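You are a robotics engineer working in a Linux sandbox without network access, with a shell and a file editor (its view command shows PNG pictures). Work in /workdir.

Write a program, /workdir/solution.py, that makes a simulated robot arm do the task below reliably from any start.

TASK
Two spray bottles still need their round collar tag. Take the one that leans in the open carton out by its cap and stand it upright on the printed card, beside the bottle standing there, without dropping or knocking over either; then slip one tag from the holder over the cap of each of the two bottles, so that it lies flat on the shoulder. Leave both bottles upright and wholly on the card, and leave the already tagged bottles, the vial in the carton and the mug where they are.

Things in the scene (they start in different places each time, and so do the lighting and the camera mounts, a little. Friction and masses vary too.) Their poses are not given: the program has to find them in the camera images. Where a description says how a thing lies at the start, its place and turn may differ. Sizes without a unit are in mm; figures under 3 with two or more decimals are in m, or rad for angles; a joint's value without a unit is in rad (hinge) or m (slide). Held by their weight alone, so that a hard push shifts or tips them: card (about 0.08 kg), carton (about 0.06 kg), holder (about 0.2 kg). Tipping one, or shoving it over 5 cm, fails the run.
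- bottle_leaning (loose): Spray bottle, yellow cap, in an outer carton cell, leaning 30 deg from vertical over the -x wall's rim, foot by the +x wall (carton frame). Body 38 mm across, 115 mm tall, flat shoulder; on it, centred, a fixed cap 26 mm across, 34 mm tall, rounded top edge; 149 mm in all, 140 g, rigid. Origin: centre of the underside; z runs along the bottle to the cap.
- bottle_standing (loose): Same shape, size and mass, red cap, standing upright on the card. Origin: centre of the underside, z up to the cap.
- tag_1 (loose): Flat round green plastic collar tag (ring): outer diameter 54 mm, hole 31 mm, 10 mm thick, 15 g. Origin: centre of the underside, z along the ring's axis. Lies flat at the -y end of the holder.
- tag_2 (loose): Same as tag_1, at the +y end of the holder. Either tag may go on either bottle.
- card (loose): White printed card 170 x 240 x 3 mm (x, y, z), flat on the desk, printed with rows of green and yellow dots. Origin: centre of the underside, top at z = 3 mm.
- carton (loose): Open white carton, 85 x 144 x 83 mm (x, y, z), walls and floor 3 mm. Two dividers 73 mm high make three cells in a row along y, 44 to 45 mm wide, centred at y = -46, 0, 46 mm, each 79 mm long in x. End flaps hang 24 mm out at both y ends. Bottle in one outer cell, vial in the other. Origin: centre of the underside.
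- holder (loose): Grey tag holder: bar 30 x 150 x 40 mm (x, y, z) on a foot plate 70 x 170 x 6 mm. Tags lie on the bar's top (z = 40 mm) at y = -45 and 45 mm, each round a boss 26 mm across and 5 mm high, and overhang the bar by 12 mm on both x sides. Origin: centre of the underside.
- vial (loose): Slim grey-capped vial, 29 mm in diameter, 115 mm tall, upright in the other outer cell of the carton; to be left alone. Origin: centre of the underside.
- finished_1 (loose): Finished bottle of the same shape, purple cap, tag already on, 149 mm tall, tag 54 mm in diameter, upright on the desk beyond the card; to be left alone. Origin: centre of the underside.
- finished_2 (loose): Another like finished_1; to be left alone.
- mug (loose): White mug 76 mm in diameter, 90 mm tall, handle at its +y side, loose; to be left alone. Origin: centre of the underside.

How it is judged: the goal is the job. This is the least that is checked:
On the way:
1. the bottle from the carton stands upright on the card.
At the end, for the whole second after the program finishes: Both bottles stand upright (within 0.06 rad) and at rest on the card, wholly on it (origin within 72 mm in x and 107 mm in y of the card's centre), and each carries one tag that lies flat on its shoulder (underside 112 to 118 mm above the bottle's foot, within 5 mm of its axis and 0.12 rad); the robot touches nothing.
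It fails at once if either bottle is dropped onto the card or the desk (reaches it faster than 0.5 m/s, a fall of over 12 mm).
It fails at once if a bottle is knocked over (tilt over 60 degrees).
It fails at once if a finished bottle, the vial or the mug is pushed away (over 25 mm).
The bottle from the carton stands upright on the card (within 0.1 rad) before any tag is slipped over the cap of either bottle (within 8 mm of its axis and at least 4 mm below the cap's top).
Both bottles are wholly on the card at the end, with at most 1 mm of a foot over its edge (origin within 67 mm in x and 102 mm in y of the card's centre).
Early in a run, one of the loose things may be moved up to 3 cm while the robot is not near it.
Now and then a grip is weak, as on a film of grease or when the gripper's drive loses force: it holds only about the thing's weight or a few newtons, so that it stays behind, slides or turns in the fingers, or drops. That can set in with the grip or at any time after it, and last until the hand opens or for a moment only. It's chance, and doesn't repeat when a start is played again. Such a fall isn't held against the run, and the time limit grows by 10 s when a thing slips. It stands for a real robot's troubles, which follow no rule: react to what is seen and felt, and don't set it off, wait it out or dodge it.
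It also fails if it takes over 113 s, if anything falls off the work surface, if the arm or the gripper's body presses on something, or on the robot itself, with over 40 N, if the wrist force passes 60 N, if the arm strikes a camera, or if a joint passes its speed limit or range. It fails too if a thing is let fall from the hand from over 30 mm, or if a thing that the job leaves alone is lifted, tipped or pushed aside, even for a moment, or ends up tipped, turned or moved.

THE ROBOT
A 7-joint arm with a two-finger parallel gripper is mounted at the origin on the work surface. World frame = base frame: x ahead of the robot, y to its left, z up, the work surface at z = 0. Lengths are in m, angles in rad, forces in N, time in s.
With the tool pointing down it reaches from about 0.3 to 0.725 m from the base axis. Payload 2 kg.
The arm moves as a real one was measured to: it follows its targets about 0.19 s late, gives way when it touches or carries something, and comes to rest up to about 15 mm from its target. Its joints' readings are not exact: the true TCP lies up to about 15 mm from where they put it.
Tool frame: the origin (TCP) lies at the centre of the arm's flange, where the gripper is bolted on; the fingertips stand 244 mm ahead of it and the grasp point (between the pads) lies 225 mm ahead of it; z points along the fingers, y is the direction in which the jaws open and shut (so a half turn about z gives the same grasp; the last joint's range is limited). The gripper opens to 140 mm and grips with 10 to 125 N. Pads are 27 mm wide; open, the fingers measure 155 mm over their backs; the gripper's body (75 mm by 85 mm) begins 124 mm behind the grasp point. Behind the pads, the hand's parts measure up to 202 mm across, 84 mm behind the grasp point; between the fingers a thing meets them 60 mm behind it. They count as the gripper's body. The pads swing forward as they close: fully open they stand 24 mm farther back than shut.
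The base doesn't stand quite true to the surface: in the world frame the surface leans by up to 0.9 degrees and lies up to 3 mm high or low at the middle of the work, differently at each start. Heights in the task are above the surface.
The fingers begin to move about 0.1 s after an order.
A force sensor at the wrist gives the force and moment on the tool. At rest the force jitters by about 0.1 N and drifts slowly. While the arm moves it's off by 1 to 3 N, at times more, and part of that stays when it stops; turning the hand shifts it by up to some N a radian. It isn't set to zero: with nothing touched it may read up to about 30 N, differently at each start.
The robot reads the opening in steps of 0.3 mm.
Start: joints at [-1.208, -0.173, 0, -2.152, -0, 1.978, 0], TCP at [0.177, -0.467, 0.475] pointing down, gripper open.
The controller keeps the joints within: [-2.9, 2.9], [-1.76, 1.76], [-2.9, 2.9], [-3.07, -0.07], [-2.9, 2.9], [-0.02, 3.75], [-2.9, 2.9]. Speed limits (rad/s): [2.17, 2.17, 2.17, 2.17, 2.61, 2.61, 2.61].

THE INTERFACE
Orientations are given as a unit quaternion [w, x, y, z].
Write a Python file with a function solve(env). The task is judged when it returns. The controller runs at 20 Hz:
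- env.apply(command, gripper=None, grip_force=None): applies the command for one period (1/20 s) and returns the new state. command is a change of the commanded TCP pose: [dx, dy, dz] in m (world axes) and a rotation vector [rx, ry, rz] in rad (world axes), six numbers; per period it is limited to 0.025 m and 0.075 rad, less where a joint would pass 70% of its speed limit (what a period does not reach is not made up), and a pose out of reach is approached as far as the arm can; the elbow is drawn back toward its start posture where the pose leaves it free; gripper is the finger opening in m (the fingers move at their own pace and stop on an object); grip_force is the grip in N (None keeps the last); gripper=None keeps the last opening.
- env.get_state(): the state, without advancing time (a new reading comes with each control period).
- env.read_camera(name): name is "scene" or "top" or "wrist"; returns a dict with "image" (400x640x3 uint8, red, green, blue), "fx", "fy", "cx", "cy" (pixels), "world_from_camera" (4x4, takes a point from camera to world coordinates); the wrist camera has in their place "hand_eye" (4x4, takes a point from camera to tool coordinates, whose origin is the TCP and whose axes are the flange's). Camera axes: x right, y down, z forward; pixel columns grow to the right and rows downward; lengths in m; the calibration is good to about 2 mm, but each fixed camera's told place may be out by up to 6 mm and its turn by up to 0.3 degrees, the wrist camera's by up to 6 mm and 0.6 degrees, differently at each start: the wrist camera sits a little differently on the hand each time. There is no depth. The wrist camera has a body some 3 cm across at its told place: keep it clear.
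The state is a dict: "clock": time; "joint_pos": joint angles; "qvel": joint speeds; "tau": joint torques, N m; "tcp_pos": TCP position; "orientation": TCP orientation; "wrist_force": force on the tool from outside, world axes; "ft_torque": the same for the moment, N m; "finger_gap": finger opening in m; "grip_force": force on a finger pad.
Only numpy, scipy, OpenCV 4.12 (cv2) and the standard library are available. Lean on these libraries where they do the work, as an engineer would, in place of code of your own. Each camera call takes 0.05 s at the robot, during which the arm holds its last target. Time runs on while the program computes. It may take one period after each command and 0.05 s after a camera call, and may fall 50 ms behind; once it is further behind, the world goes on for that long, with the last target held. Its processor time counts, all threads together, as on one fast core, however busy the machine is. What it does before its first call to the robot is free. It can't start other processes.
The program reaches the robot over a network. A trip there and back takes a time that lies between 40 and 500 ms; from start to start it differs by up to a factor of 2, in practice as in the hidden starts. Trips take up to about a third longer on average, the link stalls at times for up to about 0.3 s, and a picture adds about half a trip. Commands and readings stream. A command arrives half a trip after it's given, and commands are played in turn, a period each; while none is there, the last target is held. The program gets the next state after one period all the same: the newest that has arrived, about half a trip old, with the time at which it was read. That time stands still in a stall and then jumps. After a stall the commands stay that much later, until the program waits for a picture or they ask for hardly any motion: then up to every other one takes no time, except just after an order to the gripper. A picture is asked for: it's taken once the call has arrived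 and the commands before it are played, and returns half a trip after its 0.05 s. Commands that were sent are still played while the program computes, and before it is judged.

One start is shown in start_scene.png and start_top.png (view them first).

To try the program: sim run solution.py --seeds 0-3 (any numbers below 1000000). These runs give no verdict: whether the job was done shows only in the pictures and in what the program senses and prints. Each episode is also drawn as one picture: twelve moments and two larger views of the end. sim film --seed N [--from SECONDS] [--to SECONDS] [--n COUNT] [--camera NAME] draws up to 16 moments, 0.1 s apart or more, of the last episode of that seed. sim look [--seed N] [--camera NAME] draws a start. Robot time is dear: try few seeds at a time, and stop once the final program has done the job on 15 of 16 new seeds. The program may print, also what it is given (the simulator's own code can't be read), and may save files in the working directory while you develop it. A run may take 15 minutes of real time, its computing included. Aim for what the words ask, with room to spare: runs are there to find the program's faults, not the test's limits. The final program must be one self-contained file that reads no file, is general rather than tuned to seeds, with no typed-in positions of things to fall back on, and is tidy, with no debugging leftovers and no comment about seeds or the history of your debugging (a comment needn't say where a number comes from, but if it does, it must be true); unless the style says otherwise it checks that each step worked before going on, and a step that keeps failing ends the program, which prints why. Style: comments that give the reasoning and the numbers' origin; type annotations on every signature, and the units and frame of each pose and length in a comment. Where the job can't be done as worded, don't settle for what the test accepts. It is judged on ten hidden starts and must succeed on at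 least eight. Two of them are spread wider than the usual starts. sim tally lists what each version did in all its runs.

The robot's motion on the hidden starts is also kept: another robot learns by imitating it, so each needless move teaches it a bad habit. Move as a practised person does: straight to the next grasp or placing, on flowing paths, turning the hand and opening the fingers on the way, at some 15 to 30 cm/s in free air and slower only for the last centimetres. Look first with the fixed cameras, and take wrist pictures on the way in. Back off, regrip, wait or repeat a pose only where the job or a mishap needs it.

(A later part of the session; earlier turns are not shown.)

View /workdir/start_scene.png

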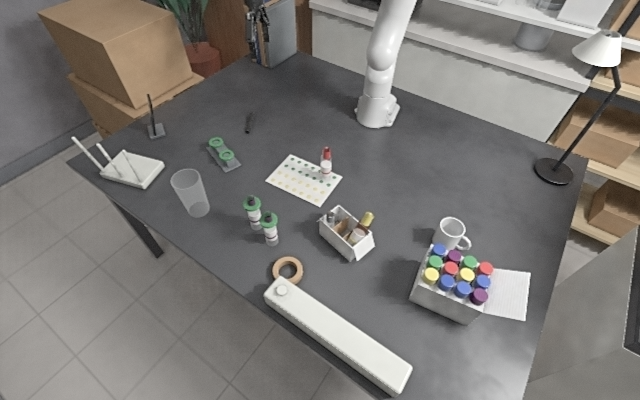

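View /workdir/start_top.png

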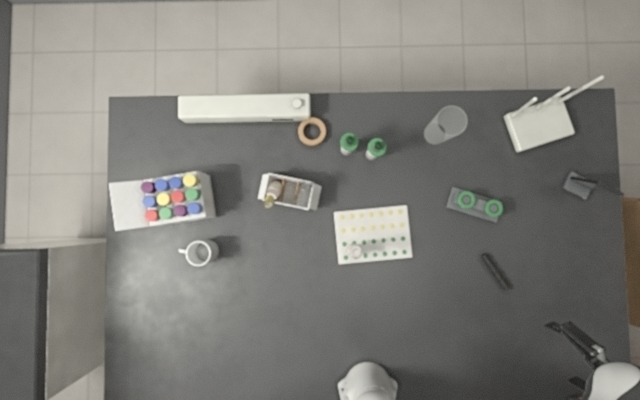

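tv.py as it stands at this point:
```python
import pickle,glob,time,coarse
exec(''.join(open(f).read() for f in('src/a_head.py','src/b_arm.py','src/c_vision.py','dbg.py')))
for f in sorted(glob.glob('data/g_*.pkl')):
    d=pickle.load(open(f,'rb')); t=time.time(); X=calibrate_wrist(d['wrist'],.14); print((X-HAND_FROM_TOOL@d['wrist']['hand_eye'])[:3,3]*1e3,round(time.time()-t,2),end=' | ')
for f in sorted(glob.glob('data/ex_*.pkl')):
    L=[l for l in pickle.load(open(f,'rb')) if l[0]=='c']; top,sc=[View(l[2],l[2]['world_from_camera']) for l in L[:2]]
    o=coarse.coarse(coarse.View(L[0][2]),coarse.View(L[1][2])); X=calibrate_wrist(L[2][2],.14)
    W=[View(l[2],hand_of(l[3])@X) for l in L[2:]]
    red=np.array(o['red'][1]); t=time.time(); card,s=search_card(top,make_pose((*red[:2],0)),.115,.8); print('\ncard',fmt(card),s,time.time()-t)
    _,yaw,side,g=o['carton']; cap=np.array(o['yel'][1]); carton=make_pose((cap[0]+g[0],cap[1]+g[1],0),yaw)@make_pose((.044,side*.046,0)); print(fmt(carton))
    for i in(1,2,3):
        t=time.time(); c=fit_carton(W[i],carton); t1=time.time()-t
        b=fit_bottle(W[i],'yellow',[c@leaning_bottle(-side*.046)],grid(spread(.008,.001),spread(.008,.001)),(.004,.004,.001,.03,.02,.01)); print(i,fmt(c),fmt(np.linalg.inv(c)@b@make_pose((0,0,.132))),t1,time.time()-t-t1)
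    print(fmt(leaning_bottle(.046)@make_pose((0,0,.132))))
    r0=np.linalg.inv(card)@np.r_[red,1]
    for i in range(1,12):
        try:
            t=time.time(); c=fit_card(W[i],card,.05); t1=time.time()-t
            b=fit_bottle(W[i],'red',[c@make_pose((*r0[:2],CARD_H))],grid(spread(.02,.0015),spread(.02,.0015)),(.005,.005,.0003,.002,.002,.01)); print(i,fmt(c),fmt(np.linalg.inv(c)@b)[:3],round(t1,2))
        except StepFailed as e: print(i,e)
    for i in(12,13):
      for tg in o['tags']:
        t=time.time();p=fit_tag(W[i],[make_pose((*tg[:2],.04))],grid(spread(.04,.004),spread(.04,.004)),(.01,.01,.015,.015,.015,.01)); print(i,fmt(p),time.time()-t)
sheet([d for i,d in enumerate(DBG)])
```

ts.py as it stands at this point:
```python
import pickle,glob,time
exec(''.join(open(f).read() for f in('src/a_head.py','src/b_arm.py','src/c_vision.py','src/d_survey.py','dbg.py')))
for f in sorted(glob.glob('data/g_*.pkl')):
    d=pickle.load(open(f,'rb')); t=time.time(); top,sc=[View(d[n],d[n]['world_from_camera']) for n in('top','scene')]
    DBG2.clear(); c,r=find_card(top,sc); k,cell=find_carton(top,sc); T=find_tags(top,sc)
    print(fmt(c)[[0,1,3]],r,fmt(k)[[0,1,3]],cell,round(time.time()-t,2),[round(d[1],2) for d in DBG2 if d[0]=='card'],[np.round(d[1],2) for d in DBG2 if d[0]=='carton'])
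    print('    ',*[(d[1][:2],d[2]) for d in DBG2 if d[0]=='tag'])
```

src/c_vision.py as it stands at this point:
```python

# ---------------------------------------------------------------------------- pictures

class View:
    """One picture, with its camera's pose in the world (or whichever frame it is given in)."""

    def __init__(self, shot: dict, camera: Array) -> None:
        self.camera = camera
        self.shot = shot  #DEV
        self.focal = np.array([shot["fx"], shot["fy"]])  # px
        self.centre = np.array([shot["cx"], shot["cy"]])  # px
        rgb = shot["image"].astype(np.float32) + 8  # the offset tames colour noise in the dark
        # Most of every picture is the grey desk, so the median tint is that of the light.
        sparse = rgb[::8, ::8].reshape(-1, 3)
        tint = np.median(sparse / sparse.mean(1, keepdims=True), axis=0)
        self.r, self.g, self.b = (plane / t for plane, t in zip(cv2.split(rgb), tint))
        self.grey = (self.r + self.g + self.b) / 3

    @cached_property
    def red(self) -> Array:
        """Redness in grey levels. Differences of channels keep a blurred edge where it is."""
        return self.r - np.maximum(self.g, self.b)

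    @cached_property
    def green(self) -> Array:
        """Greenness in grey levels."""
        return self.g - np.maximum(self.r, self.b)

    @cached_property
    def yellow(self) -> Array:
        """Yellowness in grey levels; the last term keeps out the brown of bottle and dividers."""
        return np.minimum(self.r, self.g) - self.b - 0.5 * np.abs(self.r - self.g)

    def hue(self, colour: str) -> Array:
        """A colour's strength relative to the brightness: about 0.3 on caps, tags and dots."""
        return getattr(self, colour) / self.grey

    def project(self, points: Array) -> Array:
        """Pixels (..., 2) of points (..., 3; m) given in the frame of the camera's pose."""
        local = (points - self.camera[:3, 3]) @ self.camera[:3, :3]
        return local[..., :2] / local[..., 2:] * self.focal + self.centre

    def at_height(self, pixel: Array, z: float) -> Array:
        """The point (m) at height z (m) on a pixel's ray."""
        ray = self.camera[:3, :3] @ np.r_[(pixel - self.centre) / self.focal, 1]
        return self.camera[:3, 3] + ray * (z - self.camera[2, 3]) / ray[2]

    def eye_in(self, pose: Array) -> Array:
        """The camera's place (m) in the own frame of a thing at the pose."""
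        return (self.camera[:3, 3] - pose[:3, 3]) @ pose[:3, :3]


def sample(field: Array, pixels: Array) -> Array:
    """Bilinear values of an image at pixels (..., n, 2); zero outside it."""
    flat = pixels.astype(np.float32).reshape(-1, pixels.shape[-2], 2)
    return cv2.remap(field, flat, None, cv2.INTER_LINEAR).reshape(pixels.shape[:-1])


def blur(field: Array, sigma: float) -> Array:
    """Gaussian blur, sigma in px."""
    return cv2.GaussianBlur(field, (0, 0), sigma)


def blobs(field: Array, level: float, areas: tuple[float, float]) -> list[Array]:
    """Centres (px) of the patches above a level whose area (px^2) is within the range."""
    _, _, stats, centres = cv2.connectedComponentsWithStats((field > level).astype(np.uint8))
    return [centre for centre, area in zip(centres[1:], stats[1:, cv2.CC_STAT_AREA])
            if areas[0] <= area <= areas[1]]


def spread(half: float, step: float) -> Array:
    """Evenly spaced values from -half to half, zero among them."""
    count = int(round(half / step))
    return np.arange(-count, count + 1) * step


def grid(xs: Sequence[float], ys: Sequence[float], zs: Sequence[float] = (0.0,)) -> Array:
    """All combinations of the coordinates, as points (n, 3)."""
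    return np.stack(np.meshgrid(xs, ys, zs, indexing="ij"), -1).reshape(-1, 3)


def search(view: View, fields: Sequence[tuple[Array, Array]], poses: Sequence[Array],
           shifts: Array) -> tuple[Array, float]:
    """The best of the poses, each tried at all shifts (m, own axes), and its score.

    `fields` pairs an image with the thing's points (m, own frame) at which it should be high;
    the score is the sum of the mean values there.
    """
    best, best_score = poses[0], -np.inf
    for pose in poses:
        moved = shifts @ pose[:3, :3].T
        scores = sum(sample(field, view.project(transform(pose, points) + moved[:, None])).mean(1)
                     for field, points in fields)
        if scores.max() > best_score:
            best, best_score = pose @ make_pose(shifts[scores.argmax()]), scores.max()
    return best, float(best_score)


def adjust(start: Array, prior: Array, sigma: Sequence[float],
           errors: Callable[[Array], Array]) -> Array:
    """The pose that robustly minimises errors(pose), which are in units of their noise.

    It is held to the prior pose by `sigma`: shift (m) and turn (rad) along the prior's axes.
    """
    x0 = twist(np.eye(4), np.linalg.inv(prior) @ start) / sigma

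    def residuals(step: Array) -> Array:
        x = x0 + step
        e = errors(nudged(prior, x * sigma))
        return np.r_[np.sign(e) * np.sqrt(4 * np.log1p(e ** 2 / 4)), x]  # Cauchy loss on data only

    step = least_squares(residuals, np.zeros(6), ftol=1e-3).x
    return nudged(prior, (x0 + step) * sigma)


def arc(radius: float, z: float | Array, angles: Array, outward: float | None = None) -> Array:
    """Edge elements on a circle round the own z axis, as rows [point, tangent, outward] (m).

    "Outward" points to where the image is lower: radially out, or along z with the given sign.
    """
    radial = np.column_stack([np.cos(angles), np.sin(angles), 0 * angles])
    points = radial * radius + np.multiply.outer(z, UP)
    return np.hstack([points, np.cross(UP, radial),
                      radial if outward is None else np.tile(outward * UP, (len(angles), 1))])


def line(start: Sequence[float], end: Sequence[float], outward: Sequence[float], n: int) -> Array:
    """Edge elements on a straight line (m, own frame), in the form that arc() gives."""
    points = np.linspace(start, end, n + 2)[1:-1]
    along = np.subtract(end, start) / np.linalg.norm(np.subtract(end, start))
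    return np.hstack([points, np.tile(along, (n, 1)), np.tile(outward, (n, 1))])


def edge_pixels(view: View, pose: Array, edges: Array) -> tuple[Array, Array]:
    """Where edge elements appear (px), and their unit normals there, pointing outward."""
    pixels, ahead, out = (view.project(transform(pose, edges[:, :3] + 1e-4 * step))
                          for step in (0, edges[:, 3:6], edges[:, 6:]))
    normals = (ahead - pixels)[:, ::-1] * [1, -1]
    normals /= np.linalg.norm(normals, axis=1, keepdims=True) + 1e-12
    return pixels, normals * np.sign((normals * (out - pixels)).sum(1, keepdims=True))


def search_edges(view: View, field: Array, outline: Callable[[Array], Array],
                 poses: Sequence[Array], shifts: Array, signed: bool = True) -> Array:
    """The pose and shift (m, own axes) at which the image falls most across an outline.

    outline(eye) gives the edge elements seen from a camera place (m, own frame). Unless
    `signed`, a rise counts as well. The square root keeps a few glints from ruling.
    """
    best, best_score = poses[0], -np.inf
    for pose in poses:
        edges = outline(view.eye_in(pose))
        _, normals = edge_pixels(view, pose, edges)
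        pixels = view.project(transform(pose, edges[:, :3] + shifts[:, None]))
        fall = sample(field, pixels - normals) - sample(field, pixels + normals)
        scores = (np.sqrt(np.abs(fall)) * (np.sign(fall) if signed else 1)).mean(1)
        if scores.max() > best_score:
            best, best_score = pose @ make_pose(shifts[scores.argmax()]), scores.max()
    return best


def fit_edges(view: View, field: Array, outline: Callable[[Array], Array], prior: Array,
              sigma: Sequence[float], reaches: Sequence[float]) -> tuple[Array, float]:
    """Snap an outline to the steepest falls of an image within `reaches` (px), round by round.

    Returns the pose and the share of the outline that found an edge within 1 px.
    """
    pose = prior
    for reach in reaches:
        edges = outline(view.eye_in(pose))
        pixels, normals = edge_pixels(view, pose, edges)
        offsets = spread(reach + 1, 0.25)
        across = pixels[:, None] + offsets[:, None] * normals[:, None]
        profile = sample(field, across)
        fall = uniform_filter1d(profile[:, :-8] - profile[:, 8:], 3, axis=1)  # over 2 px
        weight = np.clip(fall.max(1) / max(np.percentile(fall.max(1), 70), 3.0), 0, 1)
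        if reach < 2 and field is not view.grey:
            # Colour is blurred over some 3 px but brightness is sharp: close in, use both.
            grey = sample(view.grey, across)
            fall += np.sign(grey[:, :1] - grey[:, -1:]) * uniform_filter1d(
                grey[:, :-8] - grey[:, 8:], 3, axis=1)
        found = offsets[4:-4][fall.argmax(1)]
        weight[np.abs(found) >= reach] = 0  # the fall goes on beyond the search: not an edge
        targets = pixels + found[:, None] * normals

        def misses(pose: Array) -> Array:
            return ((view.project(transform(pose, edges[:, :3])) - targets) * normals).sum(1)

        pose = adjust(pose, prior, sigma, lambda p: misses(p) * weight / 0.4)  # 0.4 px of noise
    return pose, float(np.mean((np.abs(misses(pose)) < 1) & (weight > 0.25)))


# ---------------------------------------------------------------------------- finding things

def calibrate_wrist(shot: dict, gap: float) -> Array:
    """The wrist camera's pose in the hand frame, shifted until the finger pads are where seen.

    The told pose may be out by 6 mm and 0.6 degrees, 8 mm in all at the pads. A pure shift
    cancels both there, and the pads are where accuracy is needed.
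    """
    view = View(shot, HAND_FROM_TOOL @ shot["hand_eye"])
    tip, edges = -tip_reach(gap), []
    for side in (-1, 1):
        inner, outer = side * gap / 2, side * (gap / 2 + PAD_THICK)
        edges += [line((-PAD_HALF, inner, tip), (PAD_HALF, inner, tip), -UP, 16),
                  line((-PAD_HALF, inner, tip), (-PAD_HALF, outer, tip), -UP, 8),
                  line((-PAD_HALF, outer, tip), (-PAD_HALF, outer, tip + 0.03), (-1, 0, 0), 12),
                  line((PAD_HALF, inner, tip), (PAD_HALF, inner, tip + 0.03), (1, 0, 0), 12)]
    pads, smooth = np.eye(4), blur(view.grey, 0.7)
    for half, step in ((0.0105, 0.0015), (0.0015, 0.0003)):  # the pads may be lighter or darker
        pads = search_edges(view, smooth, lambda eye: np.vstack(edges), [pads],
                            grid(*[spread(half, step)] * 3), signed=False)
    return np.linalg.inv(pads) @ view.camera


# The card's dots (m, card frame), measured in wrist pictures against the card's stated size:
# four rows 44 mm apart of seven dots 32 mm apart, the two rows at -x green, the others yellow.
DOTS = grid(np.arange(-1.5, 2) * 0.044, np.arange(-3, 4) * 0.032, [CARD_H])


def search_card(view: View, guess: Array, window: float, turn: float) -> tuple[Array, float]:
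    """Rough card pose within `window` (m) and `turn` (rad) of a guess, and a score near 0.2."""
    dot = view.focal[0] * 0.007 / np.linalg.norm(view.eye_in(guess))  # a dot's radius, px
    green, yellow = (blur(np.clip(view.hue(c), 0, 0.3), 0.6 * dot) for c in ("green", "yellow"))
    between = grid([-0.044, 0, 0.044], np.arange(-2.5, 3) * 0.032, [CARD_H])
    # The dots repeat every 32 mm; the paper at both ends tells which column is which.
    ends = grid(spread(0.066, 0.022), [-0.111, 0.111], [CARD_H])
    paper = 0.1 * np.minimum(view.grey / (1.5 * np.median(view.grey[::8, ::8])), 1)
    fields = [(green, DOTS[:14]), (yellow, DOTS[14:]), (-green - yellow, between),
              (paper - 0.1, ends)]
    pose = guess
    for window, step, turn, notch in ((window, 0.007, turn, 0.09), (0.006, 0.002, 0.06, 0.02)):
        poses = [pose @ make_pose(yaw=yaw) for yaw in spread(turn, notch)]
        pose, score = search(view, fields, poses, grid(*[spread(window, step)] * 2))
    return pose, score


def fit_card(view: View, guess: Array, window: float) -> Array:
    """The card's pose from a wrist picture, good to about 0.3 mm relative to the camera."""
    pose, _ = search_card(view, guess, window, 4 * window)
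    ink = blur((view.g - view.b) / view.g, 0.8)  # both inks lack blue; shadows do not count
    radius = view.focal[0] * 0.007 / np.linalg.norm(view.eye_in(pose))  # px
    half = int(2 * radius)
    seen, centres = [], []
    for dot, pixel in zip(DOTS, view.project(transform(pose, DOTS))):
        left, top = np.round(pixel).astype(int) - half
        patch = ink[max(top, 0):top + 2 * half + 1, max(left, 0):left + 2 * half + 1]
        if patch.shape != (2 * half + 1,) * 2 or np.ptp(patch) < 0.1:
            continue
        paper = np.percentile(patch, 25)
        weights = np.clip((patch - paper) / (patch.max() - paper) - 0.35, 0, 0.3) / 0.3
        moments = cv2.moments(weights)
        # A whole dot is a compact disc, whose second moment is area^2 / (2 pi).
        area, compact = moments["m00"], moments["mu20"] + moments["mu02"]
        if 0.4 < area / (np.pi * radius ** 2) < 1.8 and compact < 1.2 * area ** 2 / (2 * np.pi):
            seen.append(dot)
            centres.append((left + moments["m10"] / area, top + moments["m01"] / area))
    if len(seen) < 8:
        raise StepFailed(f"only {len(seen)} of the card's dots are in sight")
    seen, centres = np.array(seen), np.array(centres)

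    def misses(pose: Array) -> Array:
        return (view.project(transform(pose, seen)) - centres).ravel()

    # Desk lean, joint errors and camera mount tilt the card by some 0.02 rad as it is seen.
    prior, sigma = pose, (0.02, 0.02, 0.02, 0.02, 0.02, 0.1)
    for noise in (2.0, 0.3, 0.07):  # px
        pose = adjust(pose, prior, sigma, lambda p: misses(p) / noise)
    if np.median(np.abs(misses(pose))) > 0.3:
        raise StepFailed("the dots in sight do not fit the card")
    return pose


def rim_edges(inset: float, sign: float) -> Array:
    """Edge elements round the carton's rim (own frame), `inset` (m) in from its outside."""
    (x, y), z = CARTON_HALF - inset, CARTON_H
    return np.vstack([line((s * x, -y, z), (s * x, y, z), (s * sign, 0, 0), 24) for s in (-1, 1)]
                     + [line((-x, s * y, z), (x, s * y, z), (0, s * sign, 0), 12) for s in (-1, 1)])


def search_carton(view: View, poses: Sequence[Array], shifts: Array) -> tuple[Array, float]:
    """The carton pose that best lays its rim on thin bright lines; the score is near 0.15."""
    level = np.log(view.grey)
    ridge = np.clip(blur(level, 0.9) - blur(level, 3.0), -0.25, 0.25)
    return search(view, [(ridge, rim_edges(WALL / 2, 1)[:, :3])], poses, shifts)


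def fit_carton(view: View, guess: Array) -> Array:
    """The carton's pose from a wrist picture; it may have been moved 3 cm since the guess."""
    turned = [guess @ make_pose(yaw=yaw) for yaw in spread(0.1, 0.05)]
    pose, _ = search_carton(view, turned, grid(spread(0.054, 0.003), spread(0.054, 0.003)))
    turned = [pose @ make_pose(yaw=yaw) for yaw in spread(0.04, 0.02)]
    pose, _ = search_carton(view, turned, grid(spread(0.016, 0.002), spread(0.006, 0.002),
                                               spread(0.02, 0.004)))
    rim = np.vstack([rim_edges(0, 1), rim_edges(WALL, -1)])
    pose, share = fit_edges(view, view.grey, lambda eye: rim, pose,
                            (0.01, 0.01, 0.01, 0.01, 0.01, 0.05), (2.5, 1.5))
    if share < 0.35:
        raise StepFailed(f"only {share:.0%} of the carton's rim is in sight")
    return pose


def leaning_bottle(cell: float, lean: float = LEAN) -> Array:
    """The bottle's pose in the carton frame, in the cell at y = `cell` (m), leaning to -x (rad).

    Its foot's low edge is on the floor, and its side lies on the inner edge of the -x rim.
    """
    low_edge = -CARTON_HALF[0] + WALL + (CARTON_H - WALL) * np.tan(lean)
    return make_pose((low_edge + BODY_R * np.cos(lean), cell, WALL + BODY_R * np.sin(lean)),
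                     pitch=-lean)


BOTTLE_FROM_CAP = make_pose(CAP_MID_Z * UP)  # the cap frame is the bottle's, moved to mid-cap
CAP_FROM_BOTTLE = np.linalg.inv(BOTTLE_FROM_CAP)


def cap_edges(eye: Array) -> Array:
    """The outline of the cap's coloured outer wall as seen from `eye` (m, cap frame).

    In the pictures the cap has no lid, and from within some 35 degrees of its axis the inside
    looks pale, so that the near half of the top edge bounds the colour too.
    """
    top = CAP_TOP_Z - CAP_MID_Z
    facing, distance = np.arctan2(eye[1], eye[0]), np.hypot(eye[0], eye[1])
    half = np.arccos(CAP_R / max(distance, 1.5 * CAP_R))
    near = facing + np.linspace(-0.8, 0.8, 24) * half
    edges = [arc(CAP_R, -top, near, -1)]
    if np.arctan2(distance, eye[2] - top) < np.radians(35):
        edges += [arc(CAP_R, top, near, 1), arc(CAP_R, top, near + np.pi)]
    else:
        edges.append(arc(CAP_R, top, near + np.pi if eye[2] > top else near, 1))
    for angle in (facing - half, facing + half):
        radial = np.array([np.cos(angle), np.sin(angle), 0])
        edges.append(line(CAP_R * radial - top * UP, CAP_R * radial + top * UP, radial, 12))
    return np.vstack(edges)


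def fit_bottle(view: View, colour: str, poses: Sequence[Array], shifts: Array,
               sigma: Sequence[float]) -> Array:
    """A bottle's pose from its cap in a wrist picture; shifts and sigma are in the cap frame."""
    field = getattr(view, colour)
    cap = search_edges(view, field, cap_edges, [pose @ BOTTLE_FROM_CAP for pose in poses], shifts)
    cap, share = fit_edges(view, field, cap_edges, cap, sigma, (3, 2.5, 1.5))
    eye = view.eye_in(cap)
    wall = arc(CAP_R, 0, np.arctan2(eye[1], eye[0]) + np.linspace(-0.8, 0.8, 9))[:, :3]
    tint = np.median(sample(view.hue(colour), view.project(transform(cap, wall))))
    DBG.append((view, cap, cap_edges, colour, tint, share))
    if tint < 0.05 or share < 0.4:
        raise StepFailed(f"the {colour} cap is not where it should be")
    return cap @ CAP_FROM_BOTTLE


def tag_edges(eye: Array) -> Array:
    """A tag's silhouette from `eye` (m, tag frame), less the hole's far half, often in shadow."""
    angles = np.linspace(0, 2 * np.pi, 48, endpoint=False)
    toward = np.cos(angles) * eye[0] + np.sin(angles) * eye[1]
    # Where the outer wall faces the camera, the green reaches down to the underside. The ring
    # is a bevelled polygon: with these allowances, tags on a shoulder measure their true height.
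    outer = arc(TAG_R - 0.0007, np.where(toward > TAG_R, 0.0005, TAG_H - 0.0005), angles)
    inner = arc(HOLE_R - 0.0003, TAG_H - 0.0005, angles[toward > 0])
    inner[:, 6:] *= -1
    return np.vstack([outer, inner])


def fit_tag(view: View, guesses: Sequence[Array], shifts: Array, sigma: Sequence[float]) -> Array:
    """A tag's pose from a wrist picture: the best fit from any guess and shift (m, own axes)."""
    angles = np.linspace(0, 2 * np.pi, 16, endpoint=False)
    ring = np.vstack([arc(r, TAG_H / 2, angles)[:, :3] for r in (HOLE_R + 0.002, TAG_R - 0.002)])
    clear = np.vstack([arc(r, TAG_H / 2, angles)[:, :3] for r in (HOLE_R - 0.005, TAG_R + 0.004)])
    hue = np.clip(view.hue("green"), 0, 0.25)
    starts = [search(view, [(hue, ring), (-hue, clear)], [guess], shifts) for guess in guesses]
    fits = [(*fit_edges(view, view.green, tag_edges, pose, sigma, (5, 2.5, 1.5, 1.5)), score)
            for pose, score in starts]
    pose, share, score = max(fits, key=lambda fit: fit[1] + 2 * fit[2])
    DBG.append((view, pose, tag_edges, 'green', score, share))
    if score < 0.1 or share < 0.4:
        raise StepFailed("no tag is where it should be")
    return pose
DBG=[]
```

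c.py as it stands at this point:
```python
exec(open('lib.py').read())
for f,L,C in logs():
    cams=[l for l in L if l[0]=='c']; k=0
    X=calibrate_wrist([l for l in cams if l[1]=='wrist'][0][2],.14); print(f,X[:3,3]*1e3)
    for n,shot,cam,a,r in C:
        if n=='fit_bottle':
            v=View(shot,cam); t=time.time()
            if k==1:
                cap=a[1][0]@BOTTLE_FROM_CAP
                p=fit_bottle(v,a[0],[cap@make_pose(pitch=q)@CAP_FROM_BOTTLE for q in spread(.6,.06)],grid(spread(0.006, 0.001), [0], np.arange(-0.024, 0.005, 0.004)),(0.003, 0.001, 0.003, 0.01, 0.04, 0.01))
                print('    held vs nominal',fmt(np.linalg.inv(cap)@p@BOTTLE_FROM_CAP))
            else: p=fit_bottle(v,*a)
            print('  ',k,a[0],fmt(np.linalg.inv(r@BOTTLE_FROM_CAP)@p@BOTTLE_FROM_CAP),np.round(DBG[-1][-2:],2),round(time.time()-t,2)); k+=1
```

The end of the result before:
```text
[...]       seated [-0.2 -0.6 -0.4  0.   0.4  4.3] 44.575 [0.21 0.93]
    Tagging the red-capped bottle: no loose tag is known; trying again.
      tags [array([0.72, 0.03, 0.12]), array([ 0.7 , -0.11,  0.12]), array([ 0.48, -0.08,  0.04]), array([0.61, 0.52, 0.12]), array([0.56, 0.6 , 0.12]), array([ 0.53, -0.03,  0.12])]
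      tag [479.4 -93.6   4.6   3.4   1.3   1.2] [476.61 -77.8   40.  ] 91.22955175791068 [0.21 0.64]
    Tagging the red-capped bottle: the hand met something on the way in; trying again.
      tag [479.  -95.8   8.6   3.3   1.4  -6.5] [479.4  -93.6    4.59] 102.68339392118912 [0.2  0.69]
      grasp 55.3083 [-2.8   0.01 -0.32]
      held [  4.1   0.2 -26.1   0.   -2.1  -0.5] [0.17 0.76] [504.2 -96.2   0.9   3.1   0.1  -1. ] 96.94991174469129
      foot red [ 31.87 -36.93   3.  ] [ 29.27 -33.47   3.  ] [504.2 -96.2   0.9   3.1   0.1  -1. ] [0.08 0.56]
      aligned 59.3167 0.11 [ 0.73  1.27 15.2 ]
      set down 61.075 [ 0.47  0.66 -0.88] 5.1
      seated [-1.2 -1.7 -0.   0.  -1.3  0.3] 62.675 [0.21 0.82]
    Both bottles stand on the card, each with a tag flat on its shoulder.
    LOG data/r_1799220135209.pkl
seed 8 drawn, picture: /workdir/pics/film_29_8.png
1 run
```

```bash
cd /workdir; sim film --seed 8 --from 50 --to 56 --n 12 --camera scene; cat > c.py <<'E'
exec(open('lib.py').read())
for f,L,C in list(logs('old/r_17992194*.pkl'))+list(logs('old/r_17992195*.pkl'))+list(logs()):
    for n,shot,cam,a,r in C:
        if n=='fit_carton':
            v=View(shot,cam); p=fit_carton(v,*a); rim=np.vstack([rim_edges(0,1),rim_edges(WALL,-1)])
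            DBG.append((v,p,lambda e:rim,'c',p[2,3],0)); print(f,fmt(r),fmt(p))
sheet(DBG,n=3,k=3,h=100)
f,L,C=list(logs())[-1]
for l in L:
    if l[0]=='a' and (41.5<l[3]['clock']<43.3 or 51<l[3]['clock']<53): s=l[3]; print(round(s['clock'],2),fmt(hand_of(s))[:3],s['wrist_force']-L[0][4]['wrist_force'],round(s['finger_gap']*1e3,1),round(s['grip_force']),round(l[1][2]*1e3,1))
E
python3 c.py
```

View /workdir/pics/z.png

```text
picture: /workdir/pics/part_1_8.png
old/r_1799219411668.pkl [ 639.9 -235.7    2.5   -1.7   -1.1   -0.4] [ 639.9 -235.7    2.5   -1.7   -1.1   -0.4]
old/r_1799219412828.pkl [ 542.9 -205.2   12.5  -24.4    0.4   -1.2] [ 542.9 -205.2   12.5  -24.4    0.4   -1.2]
old/r_1799219422885.pkl [552.1 209.3   3.6 -14.9  -0.3   1.2] [552.1 209.3   3.6 -14.9  -0.3   1.2]
old/r_1799219423073.pkl [ 455.6 -356.7   -5.8  -21.4   -0.2   -0. ] [ 455.6 -356.7   -5.8  -21.4   -0.2   -0. ]
old/r_1799219501176.pkl [ 519.  -310.6    0.6  -12.2   -0.5   -0.5] [ 519.  -310.6    0.6  -12.2   -0.5   -0.5]
old/r_1799219502429.pkl [664.4 257.9   9.2  -8.3   0.5  -0.8] [664.4 257.9   9.2  -8.3   0.5  -0.8]
data/r_1799219974717.pkl [ 446.6 -352.9    3.2  -22.5    1.3   -1. ] [ 446.6 -352.9    3.2  -22.5    1.3   -1. ]
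data/r_1799220135209.pkl [519.7 242.4  10.1  -8.1   0.5  -0.5] [519.7 242.4  10.1  -8.1   0.5  -0.5]
data/r_1799220135209.pkl [522.8 244.9   3.8  -7.7  -0.3   0.2] [522.8 244.9   3.8  -7.7  -0.3   0.2]
41.54 [545.  -34.8 135.7] [ 3.11  4.16 -0.95] 50.9 40 0.0
41.6 [544.8 -34.8 133. ] [ 3.32  3.33 -0.63] 50.9 40 0.0
41.64 [544.7 -34.7 131.8] [ 2.88  3.98 -0.41] 50.9 40 0.0
41.67 [544.7 -34.7 131.2] [ 3.37  4.18 -0.34] 50.9 40 0.0
41.73 [544.8 -34.7 130.7] [ 3.02  4.12 -0.47] 50.9 40 0.0
41.78 [544.8 -34.7 130.7] [ 2.95  4.07 -0.14] 50.9 40 -0.0
41.84 [544.8 -34.7 130.7] [3.04 3.99 0.02] 50.9 40 -0.1
41.88 [544.9 -34.7 130.7] [ 3.05  3.83 -0.31] 50.9 40 -0.2
41.92 [544.9 -34.7 130.7] [ 3.01  3.84 -0.14] 50.9 40 -0.3
41.98 [544.9 -34.7 130.7] [ 3.07  4.2  -0.15] 50.9 40 -0.4
42.01 [544.9 -34.7 130.7] [ 3.01  4.12 -0.44] 50.9 40 -0.5
42.08 [544.9 -34.7 130.7] [ 2.85  3.93 -0.29] 50.9 40 -0.6
42.14 [544.9 -34.8 130.7] [ 2.93  3.94 -0.05] 50.9 40 -0.7
42.18 [544.9 -34.8 130.7] [ 2.49  3.93 -0.14] 50.9 40 -0.8
42.24 [544.9 -34.8 130.7] [ 2.92  4.03 -0.11] 50.9 40 -0.8
42.3 [544.9 -34.8 130.7] [ 2.85  3.97 -0.17] 50.9 40 -0.8
42.33 [544.9 -34.8 130.7] [ 2.87  3.84 -0.05] 50.9 40 -0.8
42.39 [544.9 -34.8 130.7] [ 2.87  4.26 -0.23] 50.9 40 -0.8
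42.44 [545.  -34.9 130.7] [ 2.92  3.89 -0.18] 50.9 40 -0.7
42.48 [545.  -34.9 130.7] [ 3.35  3.74 -0.14] 50.9 40 -0.7
42.55 [545.1 -34.9 130.8] [ 3.11  3.71 -0.17] 50.9 40 -0.6
42.6 [545.2 -35.  130.7] [ 3.18  3.94 -0.16] 50.9 40 -0.5
42.64 [545.2 -35.  130.6] [ 3.26  3.8  -0.31] 50.9 40 -0.4
42.68 [545.3 -35.  130.3] [3.37 3.77 0.3 ] 50.9 40 -0.2
42.73 [545.3 -35.  129.9] [ 3.59  3.57 -0.03] 50.9 40 -0.1
42.79 [545.3 -35.  129.2] [3.2  3.99 0.07] 50.9 40 -0.1
42.85 [545.3 -35.  128.3] [ 3.15  4.17 -0.  ] 50.9 40 -0.0
42.88 [545.3 -34.9 127.9] [ 3.06  4.06 -0.05] 50.9 40 0.0
42.94 [545.2 -34.9 126.8] [ 3.25  3.88 -0.85] 50.9 40 0.0
42.99 [545.2 -34.9 126. ] [ 3.57  4.17 -0.15] 50.9 40 0.0
43.04 [545.2 -34.9 125.2] [ 3.56  4.08 -0.31] 50.9 40 0.0
43.09 [545.2 -34.9 124.5] [ 3.68  3.98 -0.3 ] 50.9 40 0.0
43.11 [545.2 -34.9 124.3] [ 3.58  3.24 -0.11] 50.9 40 0.5
43.18 [545.1 -34.9 123.5] [ 3.61  3.84 -0.01] 50.9 40 1.4
43.23 [545.1 -34.9 123.1] [ 3.2   3.97 -0.06] 50.9 40 2.8
43.29 [545.2 -34.9 122.9] [3.43 3.9  0.66] 50.9 40 4.1
51.04 [478.2 -91.7  69.6] [2.6  3.84 0.16] 73.9 0 0.2
51.08 [475.3 -91.7  70.9] [ 2.57  3.36 -0.94] 73.9 0 0.7
51.14 [472.5 -91.8  73.8] [ 3.46  4.06 -0.64] 73.9 0 2.1
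51.18 [471.2 -91.9  76.5] [ 3.35  3.4  -1.26] 73.9 0 3.9
51.23 [470.  -91.9  80. ] [ 3.55  4.47 -0.64] 73.9 0 5.8
51.29 [469.1 -91.8  84.2] [4.4  3.44 0.17] 73.9 0 7.7
51.33 [468.7 -91.6  87. ] [3.42 3.36 0.72] 73.9 0 9.6
51.4 [468.5 -91.4  90.6] [3.37 4.43 0.3 ] 73.9 0 11.6
51.44 [468.4 -91.3  92.3] [3.15 3.72 0.36] 73.9 0 12.5
51.49 [468.3 -91.2  93.7] [3.51 3.35 0.59] 73.9 0 12.2
51.55 [467.9 -91.1  94.9] [ 3.37  3.36 -0.22] 73.9 0 10.5
51.58 [467.7 -91.   95.5] [ 3.04  3.59 -0.72] 73.9 0 8.6
51.63 [467.2 -90.8  97.7] [ 3.11  3.9  -2.04] 73.9 0 6.1
51.69 [467.1 -90.6 101.7] [ 3.19  5.22 -1.72] 73.9 0 2.9
51.75 [467.5 -90.5 108.3] [ 3.54  4.17 -2.25] 73.9 0 -1.4
51.8 [468.2 -90.5 116.3] [ 3.42  2.39 -3.33] 73.9 0 -6.9
51.84 [469.  -90.5 124.5] [ 2.81  4.9  -2.7 ] 73.9 0 -8.7
51.88 [470.  -90.5 133.9] [3.9  4.65 0.42] 73.9 0 -8.1
51.91 [470.7 -90.6 139.9] [4.58 4.22 0.44] 73.9 0 -8.9
51.98 [472.4 -90.7 156.4] [ 2.65  3.65 -0.37] 73.9 0 -9.0
52.04 [474.  -91.  171.7] [4.48 4.07 1.38] 73.9 0 -8.4
52.1 [475.3 -91.2 182.1] [3.27 4.8  1.51] 73.9 0 -7.0
52.14 [476.8 -91.5 187. ] [4.67 4.41 3.46] 73.9 0 -5.6
52.17 [477.4 -91.6 189. ] [3.08 4.08 2.21] 73.9 0 -4.3
52.24 [476.8 -91.5 188.3] [3.23 3.62 2.37] 73.9 0 -3.2
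52.3 [476.1 -91.3 183.5] [2.95 4.23 1.08] 73.9 0 -2.4
52.33 [475.9 -91.2 179.2] [3.21 4.25 0.89] 73.9 0 -1.7
52.39 [475.4 -91.1 169.8] [3.29 6.19 0.61] 73.9 0 -1.1
52.45 [474.7 -90.9 158.9] [3.33 4.76 0.16] 73.9 0 -0.6
52.47 [474.5 -90.8 155.6] [3.96 4.97 0.41] 73.9 0 -0.2
52.55 [473.2 -90.6 140.3] [3.86 4.48 0.23] 73.9 0 -0.0
```

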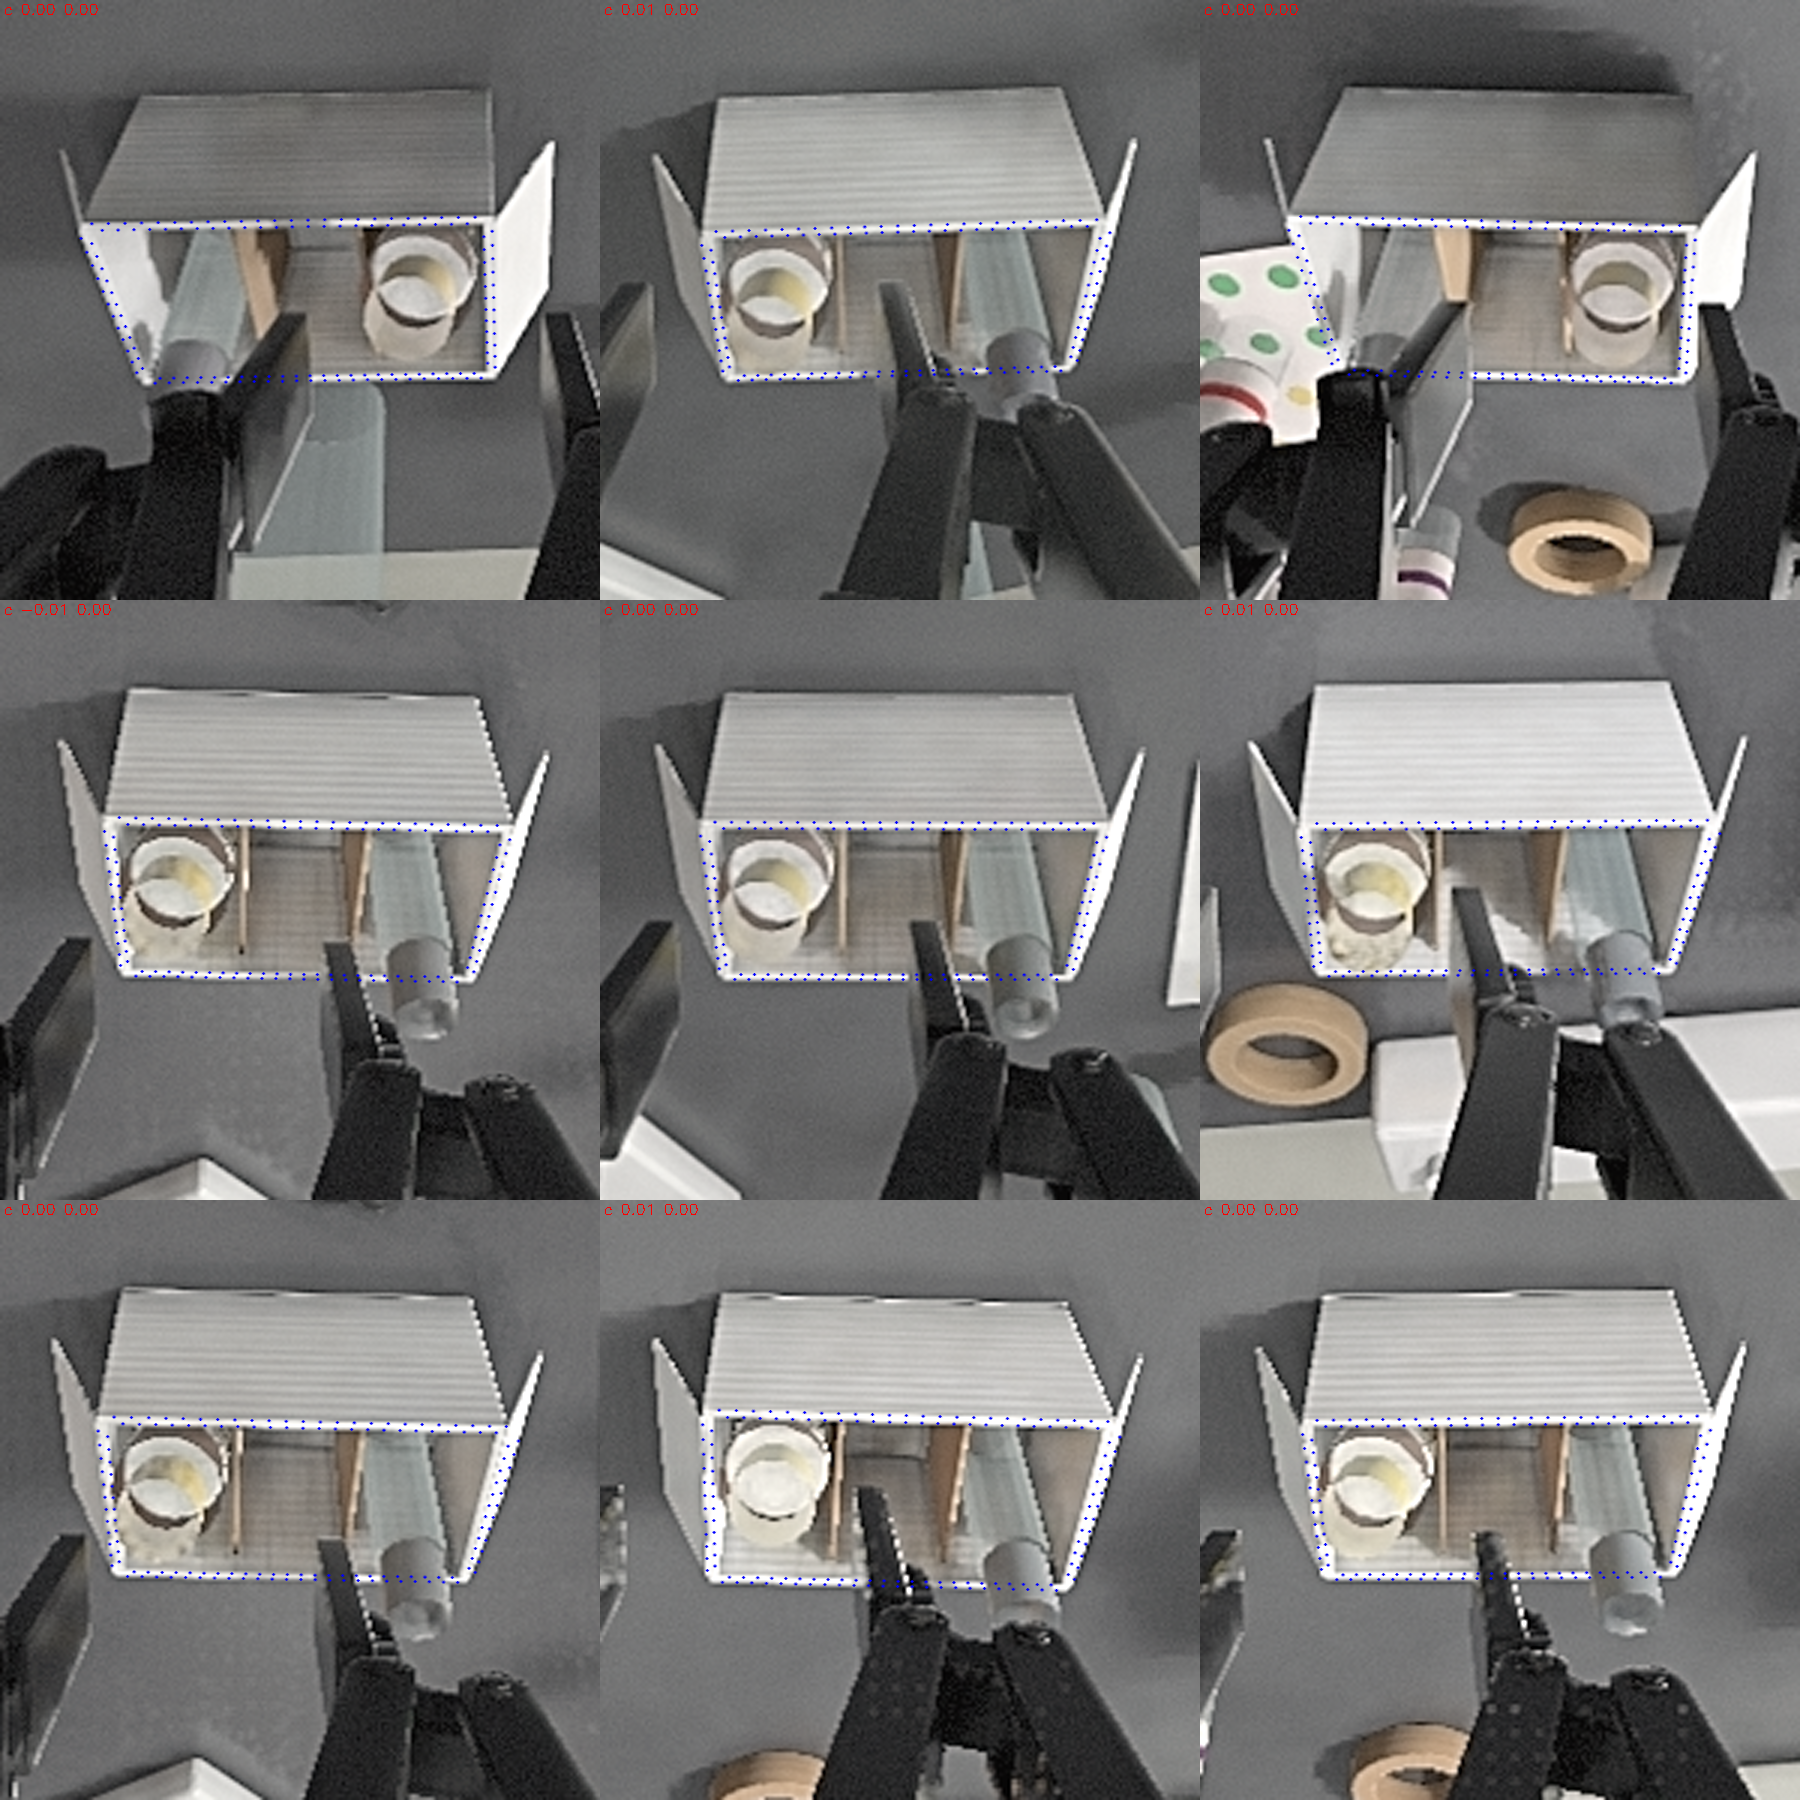

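View /workdir/pics/part_1_8.png

```bash
cd /workdir; python3 - <<'E'
s=open('src/c_vision.py').read()
a=s.index('def rim_edges'); b=s.index('def leaning_bottle')
s=s[:a]+'''def rim_edges(inset: float, sign: float, ends: bool = True) -> Array:
    """Edge elements round the carton's rim (own frame), `inset` (m) in from its outside."""
    (x, y), z = CARTON_HALF - inset, CARTON_H
    edges = [line((s * x, -y, z), (s * x, y, z), (s * sign, 0, 0), 18) for s in (-1, 1)]
    if ends:
        edges += [line((-x, s * y, z), (x, s * y, z), (0, s * sign, 0), 18) for s in (-1, 1)]
    return np.vstack(edges)


def carton_edges(eye: Array) -> Array:
    """The carton's white outline from the -x side (own frame); flaps blur the ends' outer edges."""
    x, y = CARTON_HALF
    return np.vstack([rim_edges(WALL, -1), rim_edges(0, 1, ends=False),
                      line((-x, -y, 0), (-x, y, 0), -UP, 18),
                      *(line((-x, s * y, 0), (-x, s * y, 0.06), (0, s, 0), 12) for s in (-1, 1))])


def search_carton(view: View, poses: Sequence[Array], shifts: Array) -> tuple[Array, float]:
    """The carton pose that best lays its rim on thin bright lines; the score is near 0.15."""
    level = np.log(view.grey)
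    ridge = np.clip(blur(level, 0.9) - blur(level, 3.0), -0.25, 0.25)
    return search(view, [(ridge, rim_edges(WALL / 2, 1)[:, :3])], poses, shifts)


def fit_carton(view: View, guess: Array) -> Array:
    """The carton's pose from a wrist picture; it may have been moved 3 cm since the guess."""
    turned = [guess @ make_pose(yaw=yaw) for yaw in spread(0.1, 0.05)]
    pose, _ = search_carton(view, turned, grid(*[spread(0.054, 0.003)] * 2))
    # That left the distance open: try places along the line of sight, and a little across it.
    eye = view.eye_in(pose) - CARTON_H * UP
    shifts = (grid(*[spread(0.0045, 0.0015)] * 2)
              + np.multiply.outer(spread(0.024, 0.003), eye / np.linalg.norm(eye))[:, None])
    turned = [pose @ make_pose(yaw=yaw) for yaw in spread(0.045, 0.015)]
    pose = search_edges(view, view.grey, carton_edges, turned, shifts.reshape(-1, 3))
    pose, share = fit_edges(view, view.grey, carton_edges, pose,
                            (0.01, 0.01, 0.01, 0.015, 0.015, 0.05), (2.5, 1.5, 1.5))
    DBG.append((view, pose, carton_edges, 'carton', 0, share))
    if share < 0.35:
        raise StepFailed(f"only {share:.0%} of the carton's outline is in sight")
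    return pose


'''+s[b:]
open('src/c_vision.py','w').write(s)
E
cat > c.py <<'E'
exec(open('lib.py').read())
for f,L,C in list(logs('old/r_17992194*.pkl'))+list(logs('old/r_17992195*.pkl'))+list(logs()):
    for n,shot,cam,a,r in C:
        if n=='fit_carton':
            v=View(shot,cam); t=time.time(); p=fit_carton(v,*a); t=time.time()-t; sh=DBG[-1][-1]
            cell=[c for c in C if c[0]=='fit_bottle'][0][3][1][0]; cell=np.sign((np.linalg.inv(r)@cell)[1,3])*.046
            b=fit_bottle(v,'yellow',[p@leaning_bottle(cell)],grid(*[spread(0.008, 0.001)] * 2),(0.004, 0.004, 0.001, 0.03, 0.02, 0.01)); DBG.pop()
            print(fmt(r),fmt(p),round(sh,2),round(t,2),fmt(np.linalg.inv(p)@b@BOTTLE_FROM_CAP))
            for d in ([.03,0,0],[0,.03,0],[-.03,-.03,0.01]):
                q=fit_carton(v,p@make_pose(d,.06)); DBG.pop(); print('      ',fmt(np.linalg.inv(p)@q)[:4],end='')
            print()
sheet(DBG,n=3,k=2,h=100)
f,L,C=list(logs())[-1]
for l in L:
    if l[0]=='a' and (40.3<l[3]['clock']<41.5 or 50<l[3]['clock']<51): s=l[3]; print(round(s['clock'],2),fmt(hand_of(s))[:3],s['wrist_force']-L[0][4]['wrist_force'],round(s['finger_gap']*1e3,1),round(s['grip_force']),round(l[1][2]*1e3,1))
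E
OMP_NUM_THREADS=1 python3 c.py
```

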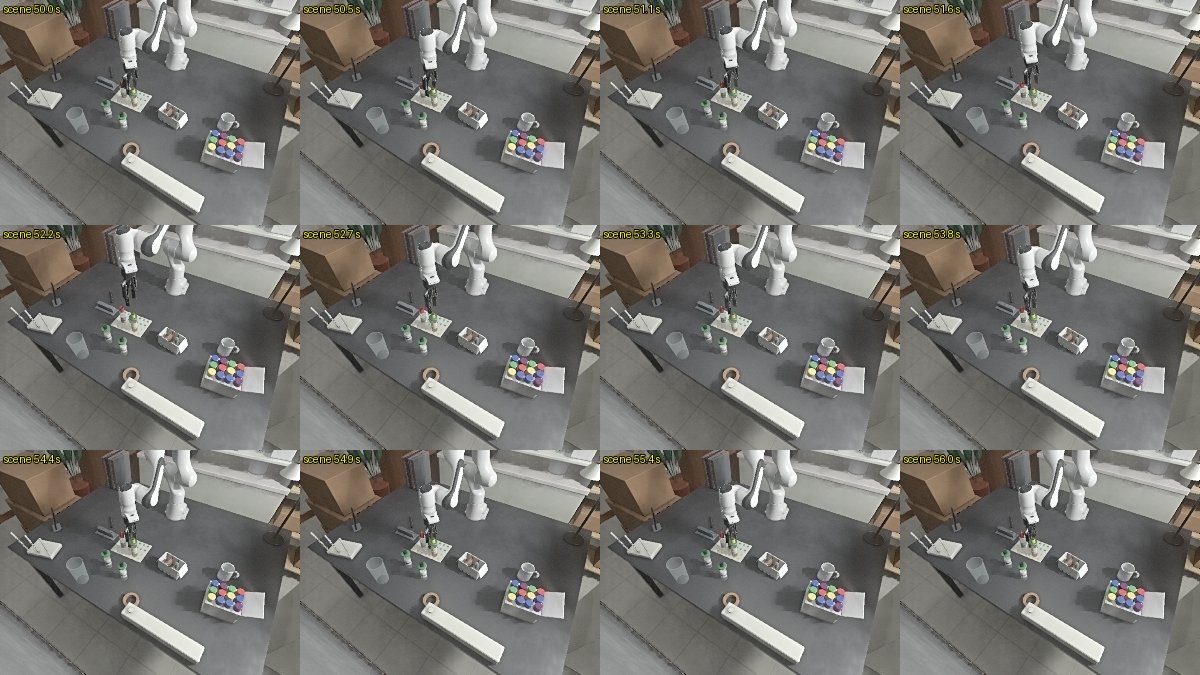

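```text
[ 639.9 -235.7    2.5   -1.7   -1.1   -0.4] [ 642.6 -235.9    0.3   -1.8   -1.5   -0.5] 0.79 0.19 [-43.1  46.8 126.8  -0.  -31.    0.3]
       [ 0.2 -0.1 -0.1 -0.1]       [ 0.2 -0.1 -0.1 -0.1]       [ 0.2 -0.1 -0.1 -0.1]
[ 542.9 -205.2   12.5  -24.4    0.4   -1.2] [ 549.5 -208.1    7.2  -24.    -0.6   -0.8] 0.87 0.18 [-44.2 -45.4 128.3  -0.  -30.   -1. ]
       [ 0.1 -0.2 -0.  -0.1]       [ 0.  -0.1 -0.  -0.1]       [ 0.  -0.1 -0.  -0.1]
[552.1 209.3   3.6 -14.9  -0.3   1.2] [553.3 209.3   2.5 -14.7  -0.4   1.4] 0.74 0.19 [-42.9  46.2 126.6   0.  -30.7   0.1]
       [-0.1  0.1  0.   0.1]       [-0.1  0.1  0.1  0.1]       [-0.2  0.2  0.1  0.1]
[ 455.6 -356.7   -5.8  -21.4   -0.2   -0. ] [ 456.4 -356.6   -6.1  -21.4   -0.4    0.1] 0.87 0.17 [-42.9 -45.7 126.9   0.  -30.1   0.7]
       [-0.  0.  0. -0.]       [-0.  0. -0. -0.]       [-0.  0.  0.  0.]
[ 519.  -310.6    0.6  -12.2   -0.5   -0.5] [ 521.4 -310.1   -0.9  -11.9   -0.9   -0.2] 0.88 0.23 [-42.9 -45.8 126.6   0.  -30.3  -0.3]
       [ 0.  0. -0. -0.]       [ 0.1 -0.  -0.  -0. ]       [ 0.1  0.  -0.   0. ]
[664.4 257.9   9.2  -8.3   0.5  -0.8] [669.9 258.2   5.1  -7.1  -0.2   0.2] 0.71 0.23 [-43.4 -46.1 126.6  -0.  -30.3   0.4]
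       [-0.  0.  0.  0.]       [-0. -0.  0. -0.]       [ 0.  0. -0. -0.]
[ 446.6 -352.9    3.2  -22.5    1.3   -1. ] [ 456.8 -356.6   -4.9  -21.3   -0.4    0.2] 0.89 0.19 [-43.2 -45.5 126.9   0.  -30.1   1. ]
       [-0.  -0.1  0.1 -0.1]       [-0.  -0.1  0.1 -0. ]       [ 0.  -0.1 -0.  -0. ]
[519.7 242.4  10.1  -8.1   0.5  -0.5] [526.5 242.6   4.7  -7.2  -0.8   0.4] 0.83 0.18 [-43.3 -45.7 126.6   0.  -29.9   1.3]
       [ 0.1  0.1 -0.1  0. ]       [ 0.  0. -0.  0.]       [ 0.1 -0.  -0.1 -0. ]
[522.8 244.9   3.8  -7.7  -0.3   0.2] [524.7 245.8   2.6  -7.2  -0.7   0.8] 0.86 0.2 [-42.7 -46.5 126.3  -0.  -30.7   1.5]
       [0.  0.1 0.  0.1]       [ 0.1  0.1 -0.1  0.1]       [-0.   0.1  0.   0.1]
40.35 [545.7 -34.1 185.8] [ 3.17  4.19 -0.5 ] 50.9 40 -2.0
40.4 [545.7 -34.3 183.3] [ 3.27  3.77 -1.02] 50.9 40 -2.0
40.43 [545.7 -34.3 181.6] [ 3.37  3.66 -0.69] 50.9 40 -2.0
40.49 [545.6 -34.3 178.5] [ 3.45  3.6  -0.22] 50.9 40 -2.0
40.55 [545.4 -34.3 175.5] [ 3.79  2.87 -0.71] 50.9 40 -2.0
40.59 [545.4 -34.3 173.5] [ 3.31  3.24 -0.44] 50.9 40 -2.0
40.64 [545.3 -34.4 171.3] [ 3.42  3.4  -0.03] 50.9 40 -2.0
40.69 [545.3 -34.5 169.2] [ 3.84  3.62 -0.63] 50.9 40 -2.0
40.74 [545.4 -34.6 167.2] [ 4.44  3.9  -0.91] 50.9 40 -2.0
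40.79 [545.4 -34.7 165.3] [ 4.2   3.34 -0.9 ] 50.9 40 -2.0
40.85 [545.5 -34.9 163.1] [ 4.02  3.   -0.39] 50.9 40 -2.0
40.87 [545.5 -34.9 162.4] [4.29 3.25 0.21] 50.9 40 -2.0
40.93 [545.5 -35.  159.9] [ 3.51  3.3  -0.75] 50.9 40 -2.0
40.96 [545.5 -35.1 158.9] [ 3.22  3.8  -0.84] 50.9 40 -2.0
41.04 [545.6 -35.1 155.8] [2.09 4.17 5.88] 50.9 40 -2.0
41.08 [546.2 -35.  155.6] [2.66 4.09 4.77] 50.9 40 0.0
41.12 [546.7 -34.9 155.7] [2.48 4.09 4.49] 50.9 40 0.0
41.18 [547.2 -34.8 155.7] [1.96 3.95 5.55] 50.9 40 0.0
41.25 [547.6 -34.7 155.1] [3.2  4.28 0.63] 50.9 40 0.0
41.28 [547.4 -34.7 153.7] [ 2.74  3.9  -0.26] 50.9 40 0.0
41.33 [546.8 -34.7 150.5] [ 2.74  3.57 -0.57] 50.9 40 0.0
41.39 [546.  -34.8 146.1] [ 2.62  4.25 -0.66] 50.9 40 0.0
41.43 [545.5 -34.8 142.9] [ 3.25  4.9  -0.74] 50.9 40 0.0
41.49 [545.1 -34.8 138.7] [ 3.68  4.   -0.16] 50.9 40 0.0
50.05 [485.  -92.8  67.4] [ 3.35  5.9  13.09] 73.9 0 -1.0
50.06 [485.5 -92.8  67.4] [ 2.93  6.09 13.37] 73.9 0 0.9
50.15 [489.2 -92.6  67. ] [ 0.14  6.48 17.87] 73.9 1 2.0
50.19 [490.2 -92.5  66.5] [-0.85  5.52 19.27] 73.9 0 3.9
50.24 [491.7 -92.5  66.2] [-1.52  7.21 21.56] 73.9 3 3.0
50.28 [492.7 -92.2  66.1] [-0.48  7.57 20.99] 73.9 1 3.5
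50.33 [493.9 -92.   66. ] [-1.01  6.98 22.78] 73.9 1 4.2
50.39 [495.3 -91.8  65.9] [-0.63  6.96 22.81] 73.9 1 5.1
50.42 [496.1 -91.8  65.9] [ 0.25  6.75 23.04] 73.9 1 5.7
50.47 [496.8 -91.7  65.8] [ 0.63  6.3  22.28] 73.9 1 5.9
50.54 [497.1 -91.6  65.8] [ 0.51  6.13 21.77] 73.9 0 5.9
50.6 [497.2 -91.6  65.8] [ 0.78  5.97 20.58] 73.9 0 5.9
50.62 [497.1 -91.6  65.9] [ 0.95  5.73 19.55] 73.9 0 5.9
50.67 [496.9 -91.6  65.9] [ 0.76  6.09 18.87] 73.9 1 5.5
50.74 [495.6 -91.7  65.9] [ 1.97  5.81 14.61] 73.9 0 4.4
50.79 [493.6 -91.9  66.1] [ 3.49  5.   11.25] 73.9 1 4.1
50.84 [491.6 -92.1  66.4] [6.04 4.98 8.29] 73.9 1 3.3
50.9 [488.9 -92.1  67.1] [4.31 3.82 5.6 ] 73.9 0 2.4
50.95 [485.7 -92.   67.9] [4.07 3.81 2.24] 73.9 0 1.5
50.99 [482.4 -91.8  68.6] [2.99 3.53 0.24] 73.9 0 0.7
```

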